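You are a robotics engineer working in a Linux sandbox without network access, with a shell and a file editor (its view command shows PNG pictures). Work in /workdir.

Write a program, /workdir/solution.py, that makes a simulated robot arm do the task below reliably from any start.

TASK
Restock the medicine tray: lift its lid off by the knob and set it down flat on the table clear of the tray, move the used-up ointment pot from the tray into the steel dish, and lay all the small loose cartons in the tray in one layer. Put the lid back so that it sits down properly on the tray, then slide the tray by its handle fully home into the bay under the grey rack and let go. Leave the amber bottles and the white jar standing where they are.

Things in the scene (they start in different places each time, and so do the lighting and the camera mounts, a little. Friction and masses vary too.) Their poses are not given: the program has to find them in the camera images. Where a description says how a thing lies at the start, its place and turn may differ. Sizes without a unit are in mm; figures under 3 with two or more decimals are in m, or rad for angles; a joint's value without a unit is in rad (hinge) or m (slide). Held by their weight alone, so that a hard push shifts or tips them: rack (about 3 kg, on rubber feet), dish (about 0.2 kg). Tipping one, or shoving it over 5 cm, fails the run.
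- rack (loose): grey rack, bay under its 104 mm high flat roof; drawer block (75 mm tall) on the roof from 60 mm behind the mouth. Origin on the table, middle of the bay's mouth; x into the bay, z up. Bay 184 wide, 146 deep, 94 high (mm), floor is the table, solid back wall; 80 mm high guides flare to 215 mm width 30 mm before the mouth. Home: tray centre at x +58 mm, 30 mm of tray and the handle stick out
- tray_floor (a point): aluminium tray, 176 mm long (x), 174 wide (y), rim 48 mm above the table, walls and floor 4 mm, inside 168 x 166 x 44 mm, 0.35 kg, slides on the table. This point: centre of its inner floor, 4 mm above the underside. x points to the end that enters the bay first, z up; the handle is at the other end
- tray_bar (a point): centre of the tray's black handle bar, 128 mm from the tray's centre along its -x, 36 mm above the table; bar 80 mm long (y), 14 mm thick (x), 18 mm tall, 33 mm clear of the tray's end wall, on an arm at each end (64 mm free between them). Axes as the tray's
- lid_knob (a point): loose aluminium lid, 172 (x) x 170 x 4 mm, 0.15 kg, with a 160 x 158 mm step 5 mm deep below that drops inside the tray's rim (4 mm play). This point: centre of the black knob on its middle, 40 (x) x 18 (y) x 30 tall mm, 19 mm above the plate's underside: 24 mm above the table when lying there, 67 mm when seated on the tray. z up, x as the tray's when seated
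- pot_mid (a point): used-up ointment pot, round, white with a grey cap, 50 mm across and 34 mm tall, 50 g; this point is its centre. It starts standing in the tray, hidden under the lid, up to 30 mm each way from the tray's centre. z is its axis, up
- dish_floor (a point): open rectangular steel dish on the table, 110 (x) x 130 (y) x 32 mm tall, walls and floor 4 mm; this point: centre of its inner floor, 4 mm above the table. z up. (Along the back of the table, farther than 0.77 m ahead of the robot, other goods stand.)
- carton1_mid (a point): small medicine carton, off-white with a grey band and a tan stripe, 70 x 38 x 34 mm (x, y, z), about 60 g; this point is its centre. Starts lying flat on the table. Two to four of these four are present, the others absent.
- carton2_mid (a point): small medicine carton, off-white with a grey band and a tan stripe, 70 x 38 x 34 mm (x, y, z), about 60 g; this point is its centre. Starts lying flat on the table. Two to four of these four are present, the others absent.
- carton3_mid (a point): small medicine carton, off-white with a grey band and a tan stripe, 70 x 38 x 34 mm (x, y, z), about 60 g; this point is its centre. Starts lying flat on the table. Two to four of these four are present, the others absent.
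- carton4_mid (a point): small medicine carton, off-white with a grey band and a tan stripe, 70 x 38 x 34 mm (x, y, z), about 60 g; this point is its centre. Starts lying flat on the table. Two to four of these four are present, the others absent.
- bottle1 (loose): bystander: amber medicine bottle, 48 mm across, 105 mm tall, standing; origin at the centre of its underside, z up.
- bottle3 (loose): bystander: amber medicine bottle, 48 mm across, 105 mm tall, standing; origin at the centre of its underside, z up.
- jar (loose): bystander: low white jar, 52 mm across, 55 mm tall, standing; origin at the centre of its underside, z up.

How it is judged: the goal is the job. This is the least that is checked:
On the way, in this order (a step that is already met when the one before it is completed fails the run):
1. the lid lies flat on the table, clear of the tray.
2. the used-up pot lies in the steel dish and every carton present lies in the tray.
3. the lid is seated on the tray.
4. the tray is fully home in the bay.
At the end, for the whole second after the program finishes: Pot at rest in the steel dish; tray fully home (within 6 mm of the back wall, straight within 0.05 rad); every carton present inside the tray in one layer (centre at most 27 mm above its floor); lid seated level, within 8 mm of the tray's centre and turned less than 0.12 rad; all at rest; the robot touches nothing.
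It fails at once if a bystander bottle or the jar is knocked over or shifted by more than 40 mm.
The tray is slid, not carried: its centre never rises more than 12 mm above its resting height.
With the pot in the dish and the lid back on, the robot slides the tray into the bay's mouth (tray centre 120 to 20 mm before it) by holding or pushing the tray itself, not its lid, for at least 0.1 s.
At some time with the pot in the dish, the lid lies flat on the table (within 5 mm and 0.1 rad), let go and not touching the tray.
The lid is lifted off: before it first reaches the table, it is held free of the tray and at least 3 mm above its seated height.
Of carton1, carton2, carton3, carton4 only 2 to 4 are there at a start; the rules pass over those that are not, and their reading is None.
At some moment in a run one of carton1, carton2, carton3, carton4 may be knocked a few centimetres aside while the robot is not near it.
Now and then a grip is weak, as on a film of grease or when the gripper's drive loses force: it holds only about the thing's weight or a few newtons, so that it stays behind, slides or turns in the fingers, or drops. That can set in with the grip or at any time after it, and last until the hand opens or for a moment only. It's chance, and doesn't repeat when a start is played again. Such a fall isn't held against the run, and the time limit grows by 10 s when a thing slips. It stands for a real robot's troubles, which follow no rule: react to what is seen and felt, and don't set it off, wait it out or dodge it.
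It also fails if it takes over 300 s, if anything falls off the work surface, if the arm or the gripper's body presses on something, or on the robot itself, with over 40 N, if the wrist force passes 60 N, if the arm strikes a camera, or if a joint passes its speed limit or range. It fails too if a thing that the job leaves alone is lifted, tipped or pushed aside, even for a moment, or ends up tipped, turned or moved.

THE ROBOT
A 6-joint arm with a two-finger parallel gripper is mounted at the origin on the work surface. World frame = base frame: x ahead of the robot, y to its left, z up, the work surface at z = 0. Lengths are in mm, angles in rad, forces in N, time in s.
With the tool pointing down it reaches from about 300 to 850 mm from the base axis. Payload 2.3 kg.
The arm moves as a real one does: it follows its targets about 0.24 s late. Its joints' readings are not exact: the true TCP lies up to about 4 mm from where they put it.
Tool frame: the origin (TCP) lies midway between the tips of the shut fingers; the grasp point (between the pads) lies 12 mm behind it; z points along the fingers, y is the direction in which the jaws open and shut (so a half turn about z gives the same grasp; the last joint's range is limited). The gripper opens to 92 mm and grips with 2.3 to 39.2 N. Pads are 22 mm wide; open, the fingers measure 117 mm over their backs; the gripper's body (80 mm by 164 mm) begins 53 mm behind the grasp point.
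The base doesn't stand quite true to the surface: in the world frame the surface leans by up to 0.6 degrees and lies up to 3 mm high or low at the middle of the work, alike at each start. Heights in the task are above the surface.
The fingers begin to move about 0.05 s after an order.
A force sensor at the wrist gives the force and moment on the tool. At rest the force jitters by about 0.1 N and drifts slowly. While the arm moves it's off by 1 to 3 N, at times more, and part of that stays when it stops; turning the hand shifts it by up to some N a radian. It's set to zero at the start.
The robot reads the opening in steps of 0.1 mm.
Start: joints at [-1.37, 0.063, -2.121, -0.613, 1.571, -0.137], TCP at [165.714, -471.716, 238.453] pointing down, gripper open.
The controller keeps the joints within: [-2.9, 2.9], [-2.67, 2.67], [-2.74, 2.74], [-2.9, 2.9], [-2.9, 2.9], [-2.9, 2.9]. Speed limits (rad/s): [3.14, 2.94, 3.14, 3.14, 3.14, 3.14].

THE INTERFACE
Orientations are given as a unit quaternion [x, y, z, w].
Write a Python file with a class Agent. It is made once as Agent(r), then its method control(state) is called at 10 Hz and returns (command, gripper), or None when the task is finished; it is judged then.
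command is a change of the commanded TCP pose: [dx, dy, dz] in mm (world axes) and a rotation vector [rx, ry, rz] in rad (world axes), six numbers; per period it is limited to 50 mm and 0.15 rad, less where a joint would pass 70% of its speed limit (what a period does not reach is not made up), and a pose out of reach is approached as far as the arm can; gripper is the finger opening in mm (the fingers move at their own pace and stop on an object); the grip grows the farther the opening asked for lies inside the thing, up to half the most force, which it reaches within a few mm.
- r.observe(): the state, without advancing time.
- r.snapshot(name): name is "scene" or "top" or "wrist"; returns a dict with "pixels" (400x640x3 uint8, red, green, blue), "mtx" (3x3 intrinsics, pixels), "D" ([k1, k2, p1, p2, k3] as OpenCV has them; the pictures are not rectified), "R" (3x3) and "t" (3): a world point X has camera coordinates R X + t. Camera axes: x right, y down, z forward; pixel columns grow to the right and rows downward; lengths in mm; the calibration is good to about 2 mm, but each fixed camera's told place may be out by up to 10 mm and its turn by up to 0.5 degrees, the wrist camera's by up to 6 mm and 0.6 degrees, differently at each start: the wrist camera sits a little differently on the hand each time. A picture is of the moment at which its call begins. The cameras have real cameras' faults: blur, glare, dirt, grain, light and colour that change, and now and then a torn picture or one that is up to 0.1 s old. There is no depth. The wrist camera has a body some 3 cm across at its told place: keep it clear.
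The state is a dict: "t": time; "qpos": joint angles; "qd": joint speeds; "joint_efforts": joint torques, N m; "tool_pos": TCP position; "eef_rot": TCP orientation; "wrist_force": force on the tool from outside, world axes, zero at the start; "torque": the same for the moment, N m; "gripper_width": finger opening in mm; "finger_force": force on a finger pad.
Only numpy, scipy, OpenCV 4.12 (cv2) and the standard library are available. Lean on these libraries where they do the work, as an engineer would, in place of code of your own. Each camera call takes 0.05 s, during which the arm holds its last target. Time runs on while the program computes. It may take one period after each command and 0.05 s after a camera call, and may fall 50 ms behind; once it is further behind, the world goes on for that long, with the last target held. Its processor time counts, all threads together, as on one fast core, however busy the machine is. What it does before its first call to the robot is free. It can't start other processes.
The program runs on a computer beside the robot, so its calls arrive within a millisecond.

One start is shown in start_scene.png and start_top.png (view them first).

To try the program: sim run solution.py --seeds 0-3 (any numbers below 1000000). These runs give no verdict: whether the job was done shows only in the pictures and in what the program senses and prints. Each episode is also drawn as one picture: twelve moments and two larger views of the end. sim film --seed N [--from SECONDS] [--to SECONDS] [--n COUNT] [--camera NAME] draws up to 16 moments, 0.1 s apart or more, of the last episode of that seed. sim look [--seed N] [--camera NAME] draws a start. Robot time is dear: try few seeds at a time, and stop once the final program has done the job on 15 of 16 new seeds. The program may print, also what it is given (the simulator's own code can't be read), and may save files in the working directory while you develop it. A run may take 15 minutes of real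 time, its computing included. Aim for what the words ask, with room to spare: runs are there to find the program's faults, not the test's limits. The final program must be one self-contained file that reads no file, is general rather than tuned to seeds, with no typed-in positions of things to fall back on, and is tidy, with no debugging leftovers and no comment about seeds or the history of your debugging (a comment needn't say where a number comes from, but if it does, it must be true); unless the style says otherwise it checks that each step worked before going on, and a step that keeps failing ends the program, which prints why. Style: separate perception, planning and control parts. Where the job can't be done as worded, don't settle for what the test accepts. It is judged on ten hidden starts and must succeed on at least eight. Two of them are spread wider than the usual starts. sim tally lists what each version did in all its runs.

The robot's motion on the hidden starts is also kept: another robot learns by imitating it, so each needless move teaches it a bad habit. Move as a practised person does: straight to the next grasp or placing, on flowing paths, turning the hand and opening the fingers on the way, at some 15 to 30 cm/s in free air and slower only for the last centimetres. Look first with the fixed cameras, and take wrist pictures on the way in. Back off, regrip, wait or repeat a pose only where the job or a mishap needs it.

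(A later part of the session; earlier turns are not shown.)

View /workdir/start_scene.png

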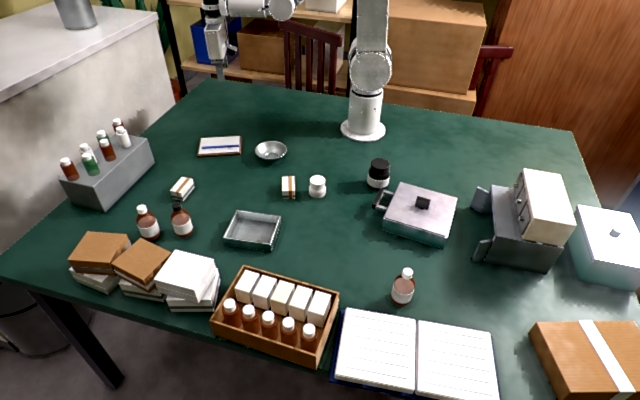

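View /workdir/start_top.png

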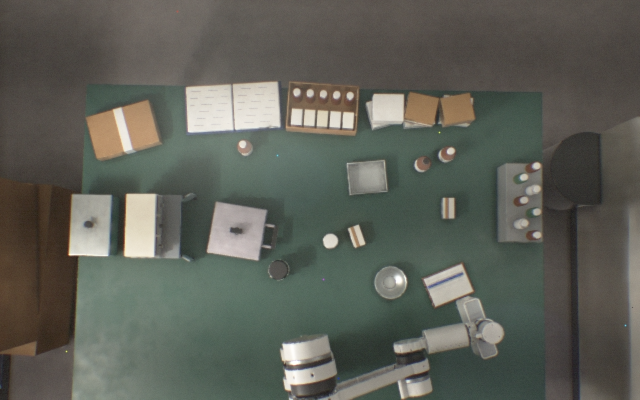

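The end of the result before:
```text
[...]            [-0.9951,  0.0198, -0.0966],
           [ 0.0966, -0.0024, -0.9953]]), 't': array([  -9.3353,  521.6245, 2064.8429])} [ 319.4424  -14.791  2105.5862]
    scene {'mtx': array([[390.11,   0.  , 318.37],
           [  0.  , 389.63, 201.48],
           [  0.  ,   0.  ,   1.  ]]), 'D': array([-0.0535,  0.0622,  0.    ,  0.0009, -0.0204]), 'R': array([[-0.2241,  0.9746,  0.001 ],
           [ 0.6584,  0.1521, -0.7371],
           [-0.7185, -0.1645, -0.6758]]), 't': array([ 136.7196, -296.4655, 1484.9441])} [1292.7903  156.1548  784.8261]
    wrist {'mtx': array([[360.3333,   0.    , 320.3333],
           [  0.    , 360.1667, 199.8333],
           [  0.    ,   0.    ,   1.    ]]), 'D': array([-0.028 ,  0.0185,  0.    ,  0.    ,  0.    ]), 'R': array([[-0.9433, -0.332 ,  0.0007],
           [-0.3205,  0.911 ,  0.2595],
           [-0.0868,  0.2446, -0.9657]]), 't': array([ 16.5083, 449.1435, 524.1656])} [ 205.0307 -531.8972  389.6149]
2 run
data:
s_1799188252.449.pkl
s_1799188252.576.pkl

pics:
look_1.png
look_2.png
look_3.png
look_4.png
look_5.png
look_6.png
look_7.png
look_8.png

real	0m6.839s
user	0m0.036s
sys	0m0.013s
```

```bash
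cd /workdir; sed -i '/print/d;/^        for n in .*:$/{x;s/^/x/;/xx/{x;d};x}' probe0.py; cat probe0.py; i=0; for f in data/s_*; do mv $f data/st$i.pkl; i=$((i+1)); done; for s in $(seq 2 23); do sim run probe0.py --seeds $s >/dev/null; mv data/s_*.pkl data/st$s.pkl; done; ls data
cat > tools.py <<'E'
import numpy as np,cv2,pickle
np.set_printoptions(precision=3,suppress=True,linewidth=160)
def load(i): return pickle.load(open(f'data/st{i}.pkl','rb'))
def proj(c,X):
    X=np.asarray(X,float);P=X@np.array(c['R']).T+c['t'];x=P[...,0]/P[...,2];y=P[...,1]/P[...,2];k=c['D'];r=x*x+y*y
    f=1+r*(k[0]+r*(k[1]+r*k[4]));m=c['mtx']
    return np.stack([(x*f+2*k[2]*x*y+k[3]*(r+2*x*x))*m[0,0]+m[0,2],(y*f+k[2]*(r+2*y*y)+2*k[3]*x*y)*m[1,1]+m[1,2]],-1)
def ortho(c,im,z,x=(150,850),y=(-650,850),res=1.5):
    X,Y=np.meshgrid(np.arange(x[1],x[0],-res),np.arange(y[1],y[0],-res),indexing='ij')
    u=proj(c,np.stack([X,Y,X*0+z],-1)).astype('f4')
    return cv2.remap(im,u[...,0],u[...,1],cv2.INTER_CUBIC)
def med(l): return np.median([c['pixels'] for c in l],0).astype('u1')
E
python3 -c "
from tools import *
for b in (0,12):
  I=[ortho(load(i)['top'][0],med(load(i)['top']),30,res=2.3) for i in range(b,b+12)]
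  cv2.imwrite(f'm{b}.png',np.vstack([np.hstack(I[i:i+3]) for i in range(0,12,3)])[...,::-1])
"
```

View /workdir/m0.png

View /workdir/m12.png

```text
import numpy as np, pickle, time, os
class Agent:
    def __init__(s,r):
        s.r=r
    def control(s,st):
        d={'st':st}
        for n in ['top','scene','wrist']:
            d[n]=[s.r.snapshot(n) for _ in range(3)]
        k=len([f for f in os.listdir('data') if f.startswith('s_')])
        pickle.dump(d,open(f'data/s_{time.time():.3f}.pkl','wb'))
        return None
st0.pkl
st1.pkl
st10.pkl
st11.pkl
st12.pkl
st13.pkl
st14.pkl
st15.pkl
st16.pkl
st17.pkl
st18.pkl
st19.pkl
st2.pkl
st20.pkl
st21.pkl
st22.pkl
st23.pkl
st3.pkl
st4.pkl
st5.pkl
st6.pkl
st7.pkl
st8.pkl
st9.pkl
```

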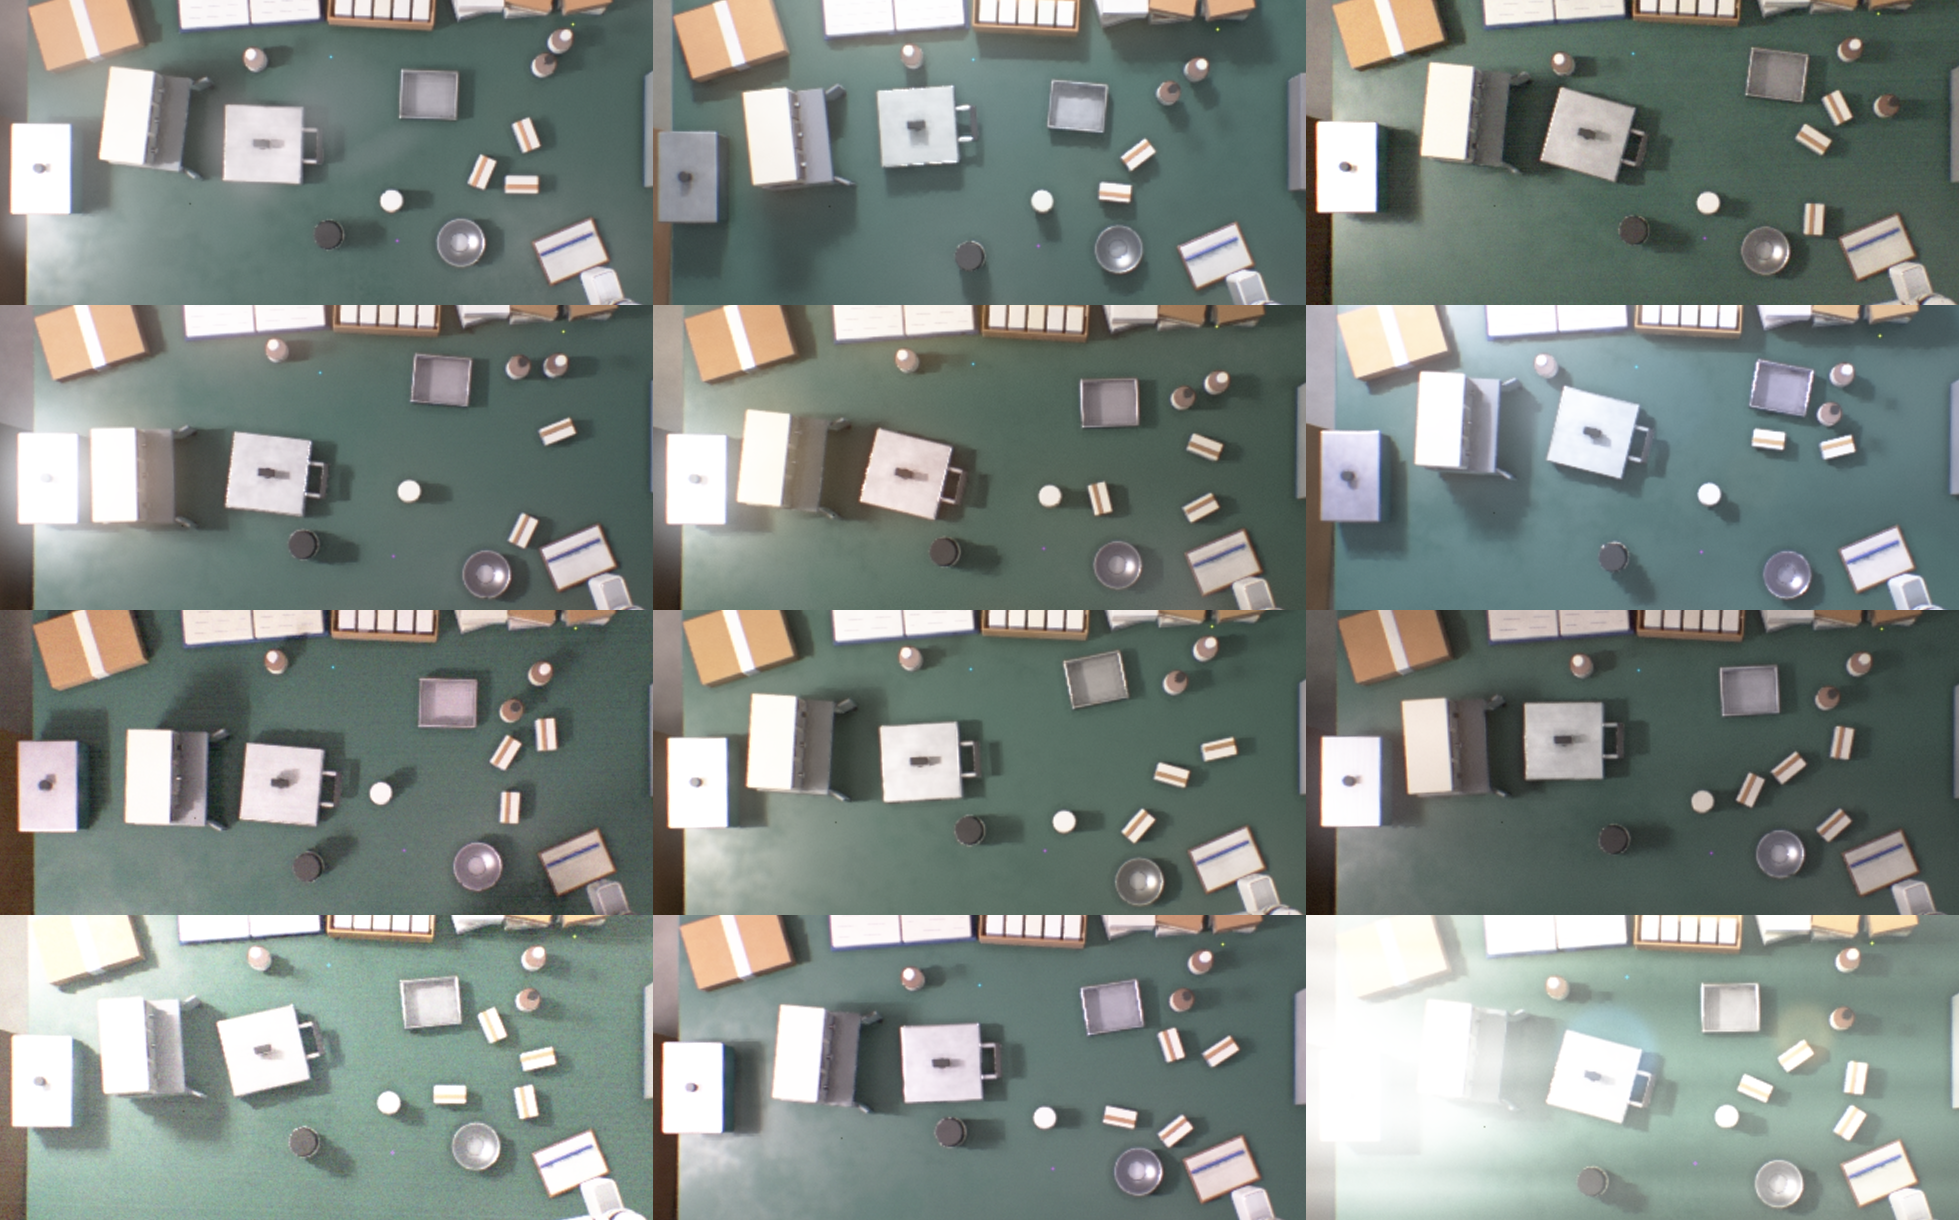

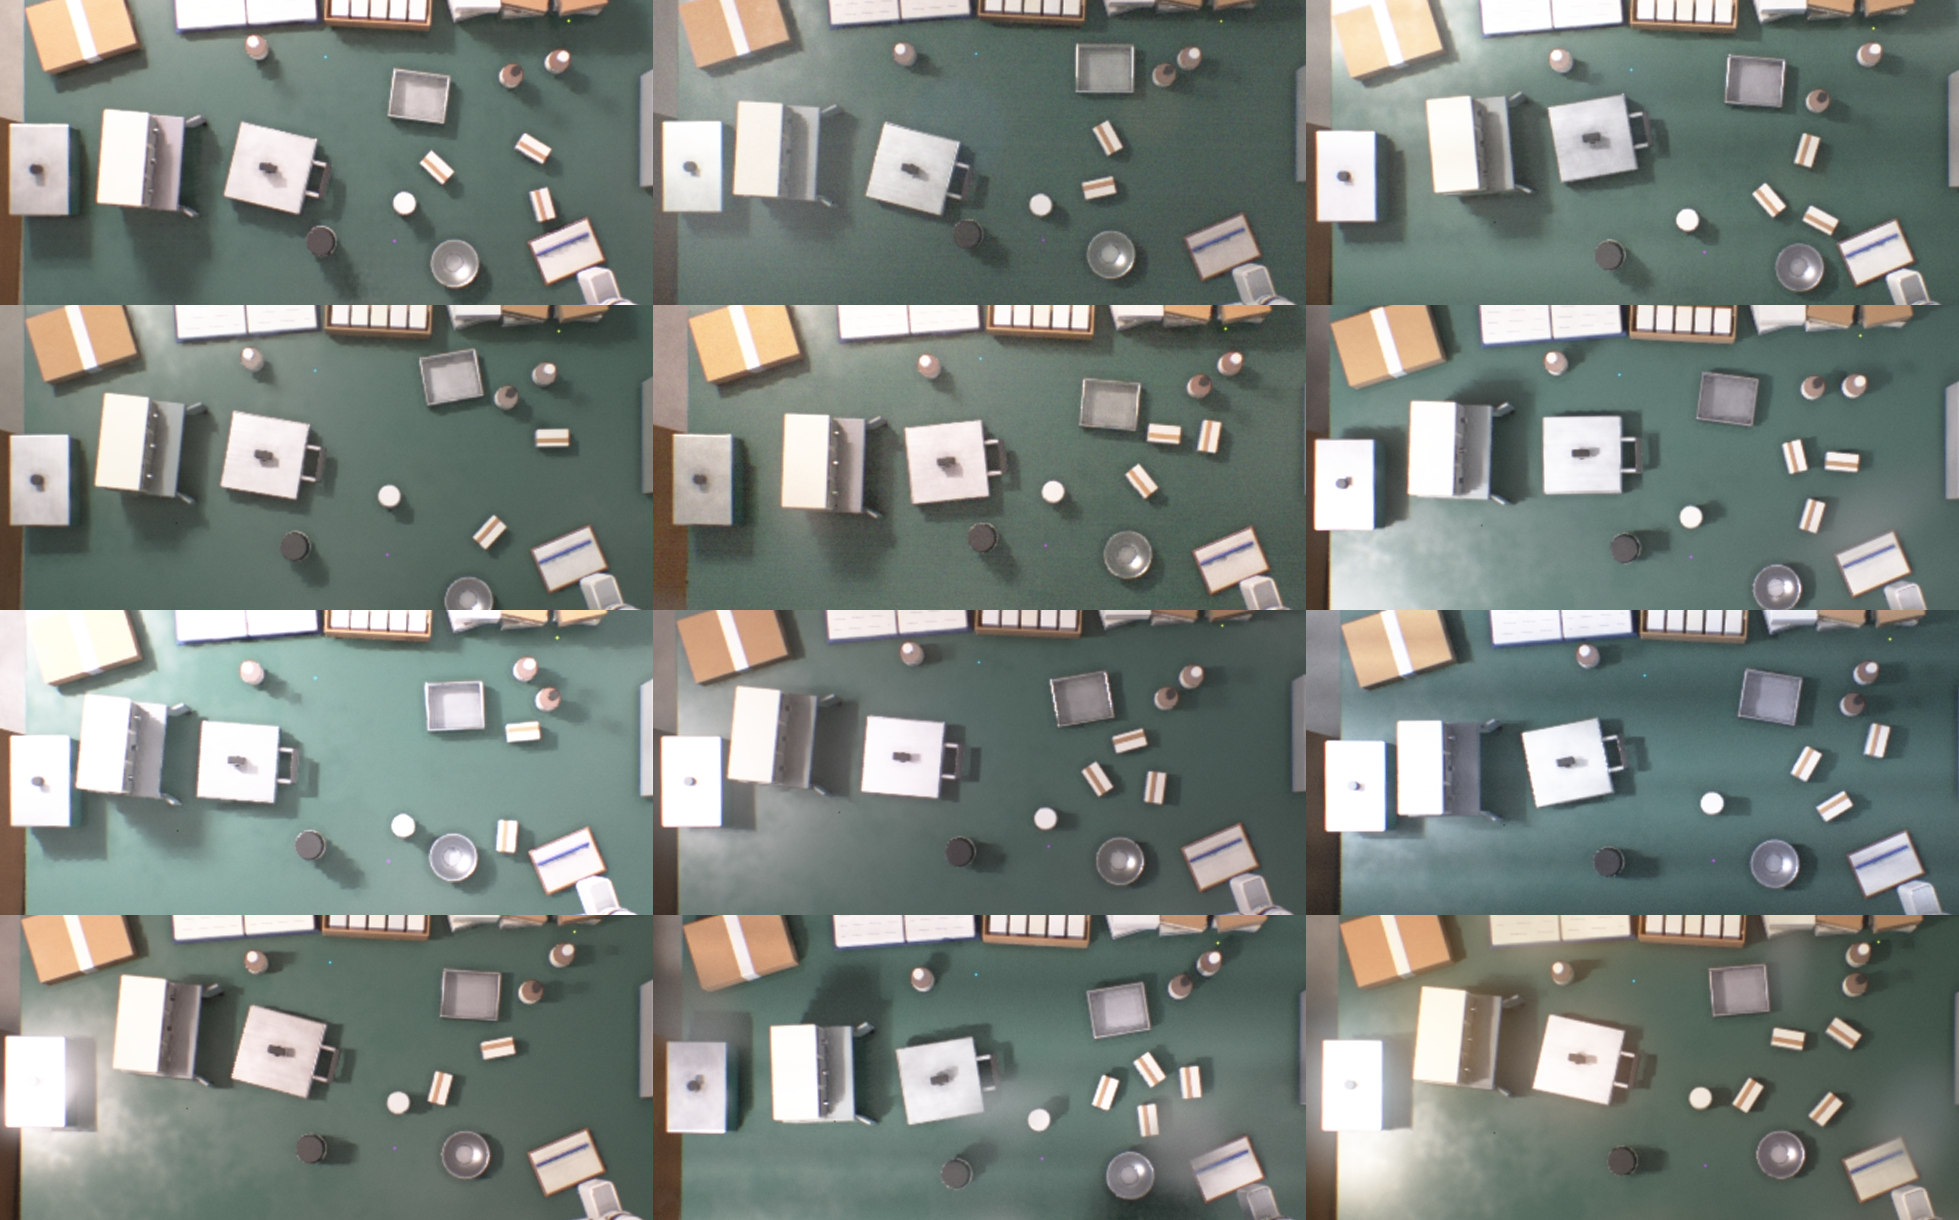

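```bash
cd /workdir; cat > probe1.py <<'E'
import numpy as np, pickle, time
class Agent:
    def __init__(s,r):
        s.r=r; s.g=s.run(); s.log=[]; s.pics=[]
    def control(s,st):
        s.st=st; c=next(s.g,None); s.log.append((st,s.p.copy()))
        if c is None: pickle.dump((s.log,s.pics),open('data/sv.pkl','wb'))
        return c
    def run(s):
        s.p=np.r_[s.st['tool_pos'],-1.233]; w=92
        s.pics.append((s.st,s.r.snapshot('wrist')))
        for g in [(430,-300,200,-.6),(480,-280,130,0),(620,-150,150,0),(500,200,220,0),(500,230,130,0),(500,200,220,1.57),(500,230,120,1.57),(520,330,150,1.57),(520,330,220,0),(300,300,150,.8)]:
            g=np.array(g,float);a=s.p.copy();n=int(max(np.linalg.norm((g-a)[:3])/18,abs(g-a)[3]/.08))+3
            for i in range(1,n+1):
                u=i/n;q=a+(g-a)*u*u*(3-2*u);d=q-s.p;s.p=q
                yield [*d[:3],0,0,d[3]],w
            for i in range(5): yield [0]*6,w
            s.pics.append((s.st,s.r.snapshot('wrist')))
        for w in (50,0):
            for i in range(10): yield [0]*6,w
            s.pics.append((s.st,s.r.snapshot('wrist')))
E
for s in 0 5 11; do sim run probe1.py --seeds $s; mv data/sv.pkl data/sv$s.pkl; done
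python3 -c "
from tools import *
for s in (0,5,11):
  log,p=pickle.load(open(f'data/sv{s}.pkl','rb'))
  I=[c['pixels'] for _,c in p[1:]]
  cv2.imwrite(f'm{s}.png',np.vstack([np.hstack(I[i:i+3]) for i in range(0,12,3)])[...,::-1])
for st,c in log[:45]+log[-22:]: print(round(st['t'],2),c,st['tool_pos'],st['wrist_force'],st['gripper_width'],st['finger_force'])
for st,c in p: print(st['tool_pos'],st['qpos'],st['wrist_force'],st['torque'])
"
```

View /workdir/m0.png

View /workdir/m11.png

```text
seed 0: ran (23.85 s)
  peaks (forces smoothed over 0.04 s; joint_speed as a share of its limit): {'wrist_N': 0.6, 'joint_speed': 0.35}
seed 0 drawn, picture: /workdir/pics/film_25_0.png
1 run
seed 5: ran (23.85 s)
  peaks (forces smoothed over 0.04 s; joint_speed as a share of its limit): {'wrist_N': 0.61, 'joint_speed': 0.35}
seed 5 drawn, picture: /workdir/pics/film_26_5.png
1 run
seed 11: ran (23.85 s)
  peaks (forces smoothed over 0.04 s; joint_speed as a share of its limit): {'wrist_N': 0.61, 'joint_speed': 0.35}
seed 11 drawn, picture: /workdir/pics/film_27_11.png
1 run
0.0 [ 167.6   -470.297  237.99    -1.228] [ 165.683 -471.541  238.267] [0. 0. 0.] 91.854 0.0
0.15 [ 173.084 -466.738  237.196   -1.215] [ 165.677 -471.541  238.265] [-0.04  -0.019 -0.111] 91.854 0.0
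0.25 [ 181.741 -461.12   235.942   -1.195] [ 165.987 -471.442  238.378] [-0.085 -0.109 -0.112] 91.854 0.0
0.35 [ 193.172 -453.701  234.287   -1.167] [ 168.513 -470.613  238.851] [ 0.42  -0.622  0.219] 91.854 0.0
0.45 [ 206.983 -444.738  232.288   -1.134] [ 173.79  -467.293  238.134] [-0.133 -0.759  0.042] 91.854 0.0
0.55 [ 222.776 -434.488  230.001   -1.096] [ 181.836 -461.607  236.388] [-0.513 -0.191 -0.086] 91.854 0.0
0.65 [ 240.155 -423.209  227.485   -1.055] [ 192.617 -454.556  234.662] [ 0.253  0.901 -0.415] 91.854 0.0
0.75 [ 258.723 -411.159  224.797   -1.01 ] [ 205.787 -446.199  232.838] [-0.12  -0.481 -0.545] 91.854 0.0
0.85 [ 278.084 -398.593  221.994   -0.964] [ 220.858 -436.544  230.693] [ 0.956 -1.188  0.636] 91.854 0.0
0.95 [ 297.842 -385.77   219.134   -0.917] [ 237.546 -425.804  228.509] [ 0.393 -0.888 -0.281] 91.854 0.0
1.05 [ 317.599 -372.948  216.273   -0.869] [ 255.542 -414.306  226.523] [-0.584  0.171  0.314] 91.854 0.0
1.15 [ 336.961 -360.382  213.47    -0.823] [ 274.396 -402.151  223.931] [-0.038 -0.481 -1.1  ] 91.854 0.0
1.25 [ 355.529 -348.332  210.782   -0.778] [ 293.71  -389.599  221.047] [-0.504  1.12  -0.11 ] 91.854 0.0
1.35 [ 372.908 -337.053  208.266   -0.737] [ 312.822 -376.48   217.575] [-0.013 -0.784 -0.673] 91.854 0.0
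1.45 [ 388.701 -326.803  205.979   -0.699] [ 331.509 -363.427  214.022] [ 0.885 -1.528 -0.537] 91.854 0.0
1.55 [ 402.511 -317.84   203.98    -0.666] [ 349.938 -351.474  211.423] [-0.046  0.213  0.062] 91.854 0.0
1.65 [ 413.943 -310.421  202.325   -0.638] [ 367.301 -340.182  208.975] [ 0.081  0.312 -0.068] 91.854 0.0
1.75 [ 422.599 -304.803  201.071   -0.618] [ 383.127 -329.728  206.61 ] [0.753 0.478 0.884] 91.854 0.0
1.85 [ 428.084 -301.244  200.277   -0.605] [ 397.099 -320.458  204.498] [ 0.847 -0.693  0.308] 91.854 0.0
1.95 [ 430.  -300.   200.    -0.6] [ 408.878 -312.904  202.838] [ 0.465  0.01  -0.076] 91.854 0.0
2.05 [ 430.  -300.   200.    -0.6] [ 418.093 -307.461  201.708] [ 0.478 -0.03  -0.002] 91.854 0.0
2.15 [ 430.  -300.   200.    -0.6] [ 424.121 -303.842  200.88 ] [ 1.162 -0.037 -0.24 ] 91.854 0.0
2.25 [ 430.  -300.   200.    -0.6] [ 427.213 -301.863  200.44 ] [ 0.423 -0.486  0.31 ] 91.854 0.0
2.35 [ 430.  -300.   200.    -0.6] [ 428.561 -301.016  200.387] [ 0.646 -0.45   0.152] 91.854 0.0
2.45 [ 430.  -300.   200.    -0.6] [ 429.215 -300.704  200.469] [ 0.572 -0.247  0.503] 91.854 0.0
2.55 [ 431.4   -299.44   198.04    -0.583] [ 429.556 -300.535  200.432] [ 0.493 -0.12   0.389] 91.854 0.0
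2.7 [ 435.2   -297.92   192.72    -0.538] [ 429.843 -300.348  200.275] [ 0.413 -0.182  0.612] 91.854 0.0
2.8 [ 440.8  -295.68  184.88   -0.47] [ 430.501 -300.191  199.891] [ 1.013 -0.767  0.607] 91.854 0.0
2.9 [ 447.6   -292.96   175.36    -0.389] [ 432.42  -299.619  197.926] [ 0.413 -0.028  0.976] 91.854 0.0
3.0 [ 455.  -290.   165.    -0.3] [ 435.884 -298.285  193.181] [0.534 0.399 0.488] 91.854 0.0
3.1 [ 462.4   -287.04   154.64    -0.211] [ 440.733 -296.256  185.988] [ 0.723 -0.868  1.048] 91.854 0.0
3.2 [ 469.2  -284.32  145.12   -0.13] [ 446.823 -293.799  177.191] [ 0.016 -0.724  0.313] 91.854 0.0
3.3 [ 474.8   -282.08   137.28    -0.062] [ 453.576 -291.023  167.349] [ 0.455 -0.173 -0.527] 91.854 0.0
3.4 [ 478.6   -280.56   131.96    -0.017] [ 460.439 -288.141  157.265] [ 0.703  0.576 -0.34 ] 91.854 0.0
3.5 [ 480. -280.  130.    0.] [ 466.821 -285.408  147.763] [ 0.641 -0.338  0.948] 91.854 0.0
3.6 [ 480. -280.  130.    0.] [ 472.154 -283.048  139.702] [ 0.678 -0.487  0.286] 91.854 0.0
3.7 [ 480. -280.  130.    0.] [ 475.891 -281.329  133.928] [0.136 1.034 0.232] 91.854 0.0
3.8 [ 480. -280.  130.    0.] [ 477.987 -280.454  131.071] [ 0.909  0.185 -0.61 ] 91.854 0.0
3.9 [ 480. -280.  130.    0.] [ 479.147 -280.344  130.812] [ 0.769  0.335 -0.293] 91.854 0.0
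4.0 [ 480. -280.  130.    0.] [ 479.763 -280.44   131.167] [0.98  0.244 0.512] 91.854 0.0
4.1 [ 482.358 -277.811  130.337    0.   ] [ 479.974 -280.425  131.067] [ 0.639 -0.041  0.268] 91.854 0.0
4.25 [ 488.921 -271.716  131.274    0.   ] [ 480.016 -280.242  130.526] [0.536 0.462 0.263] 91.854 0.0
4.35 [ 498.926 -262.426  132.704    0.   ] [ 480.869 -279.559  130.573] [ 0.917 -0.191 -0.024] 91.854 0.0
4.45 [ 511.607 -250.651  134.515    0.   ] [ 484.014 -277.059  131.218] [0.435 0.298 0.341] 91.854 0.0
4.55 [ 526.199 -237.101  136.6      0.   ] [ 489.914 -271.429  131.873] [-0.085  0.088 -0.057] 91.854 0.0
20.3 [300.  300.  150.    0.8] [301.241 300.13  150.609] [0.686 0.911 0.03 ] 91.854 0.0
20.4 [300.  300.  150.    0.8] [300.722 299.963 150.384] [0.823 0.455 0.091] 91.854 0.0
20.55 [300.  300.  150.    0.8] [300.35  299.888 150.298] [0.788 0.56  0.04 ] 88.95599999999999 0.0
20.65 [300.  300.  150.    0.8] [300.231 299.869 150.266] [0.721 0.558 0.067] 77.616 0.0
20.75 [300.  300.  150.    0.8] [300.145 299.856 150.236] [0.711 0.704 0.011] 64.764 0.0
20.85 [300.  300.  150.    0.8] [300.096 299.84  150.212] [0.616 0.746 0.17 ] 53.046 0.0
20.95 [300.  300.  150.    0.8] [300.066 299.839 150.201] [0.542 0.775 0.175] 50.4 0.0
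21.05 [300.  300.  150.    0.8] [300.057 299.83  150.197] [0.55  0.821 0.169] 50.022 0.0
21.15 [300.  300.  150.    0.8] [300.042 299.834 150.194] [0.693 0.789 0.257] 50.022 0.0
21.25 [300.  300.  150.    0.8] [300.042 299.832 150.194] [0.539 0.866 0.142] 50.022 0.0
21.35 [300.  300.  150.    0.8] [300.028 299.826 150.184] [0.604 0.929 0.26 ] 50.022 0.0
21.45 [300.  300.  150.    0.8] [300.034 299.83  150.188] [0.389 0.799 0.333] 50.022 0.0
21.6 [300.  300.  150.    0.8] [300.031 299.826 150.188] [0.428 0.625 0.225] 47.124 0.0
21.7 [300.  300.  150.    0.8] [300.033 299.823 150.186] [0.373 0.717 0.203] 35.784000000000006 0.0
21.8 [300.  300.  150.    0.8] [300.031 299.823 150.182] [0.624 0.685 0.222] 22.932000000000002 0.0
21.9 [300.  300.  150.    0.8] [300.027 299.819 150.181] [0.54  0.725 0.149] 9.828 0.0
22.0 [300.  300.  150.    0.8] [300.029 299.826 150.184] [0.311 0.902 0.419] 1.3860000000000001 0.0
22.1 [300.  300.  150.    0.8] [300.027 299.827 150.187] [0.623 0.719 0.161] 0.504 0.0
22.2 [300.  300.  150.    0.8] [300.033 299.825 150.186] [0.586 0.864 0.414] 0.504 0.0
22.3 [300.  300.  150.    0.8] [300.026 299.828 150.184] [0.343 0.919 0.095] 0.504 0.0
22.4 [300.  300.  150.    0.8] [300.029 299.821 150.184] [0.542 0.794 0.173] 0.504 0.0
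22.5 [300.  300.  150.    0.8] [300.03  299.821 150.184] [0.573 0.666 0.233] 0.504 0.0
[ 165.683 -471.541  238.267] [-1.37   0.063 -2.121 -0.613  1.571 -0.137] [0. 0. 0.] [ 0.003 -0.006 -0.005]
[ 429.556 -300.535  200.432] [-0.741  0.2   -2.111 -0.74   1.571 -0.14 ] [ 0.493 -0.12   0.389] [ 0.002 -0.008  0.008]
[ 479.974 -280.425  131.067] [-0.652  0.431 -2.084 -0.945  1.571 -0.65 ] [ 0.639 -0.041  0.268] [ 0.018 -0.015  0.   ]
[ 619.482 -150.749  150.221] [-0.346  0.547 -1.78  -0.757  1.571 -0.345] [ 1.034 -0.183  0.186] [ 0.017 -0.007 -0.008]
[500.17  199.286 219.971] [ 0.252  0.195 -2.037 -0.66   1.571  0.253] [0.49  0.217 0.133] [ 0.021 -0.007  0.001]
[500.506 229.743 131.766] [ 0.306  0.42  -2.102 -0.953  1.571  0.306] [0.557 0.468 0.59 ] [ 0.025 -0.017  0.001]
[499.837 199.948 219.79 ] [ 0.253  0.195 -2.037 -0.661  1.571 -1.316] [ 0.365  1.146 -0.041] [ 0.024  0.008 -0.007]
[500.615 229.693 121.939] [ 0.306  0.446 -2.109 -0.986  1.571 -1.264] [0.521 1.304 0.481] [ 0.034  0.009 -0.006]
[519.861 328.977 149.976] [ 0.453  0.502 -1.862 -0.793  1.571 -1.116] [0.463 1.404 0.217] [ 0.035  0.005 -0.006]
[519.997 329.763 219.928] [ 0.454  0.378 -1.781 -0.587  1.571  0.453] [ 0.904 -0.102 -0.141] [ 0.013 -0.006 -0.001]
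[300.722 299.963 150.384] [ 0.623  0.106 -2.476 -1.011  1.571 -0.176] [0.823 0.455 0.091] [ 0.02  -0.003 -0.008]
[300.034 299.83  150.188] [ 0.623  0.105 -2.478 -1.012  1.571 -0.177] [0.389 0.799 0.333] [ 0.024 -0.006  0.008]
[300.03  299.821 150.184] [ 0.623  0.105 -2.478 -1.012  1.571 -0.177] [0.573 0.666 0.233] [ 0.031 -0.    -0.004]
```

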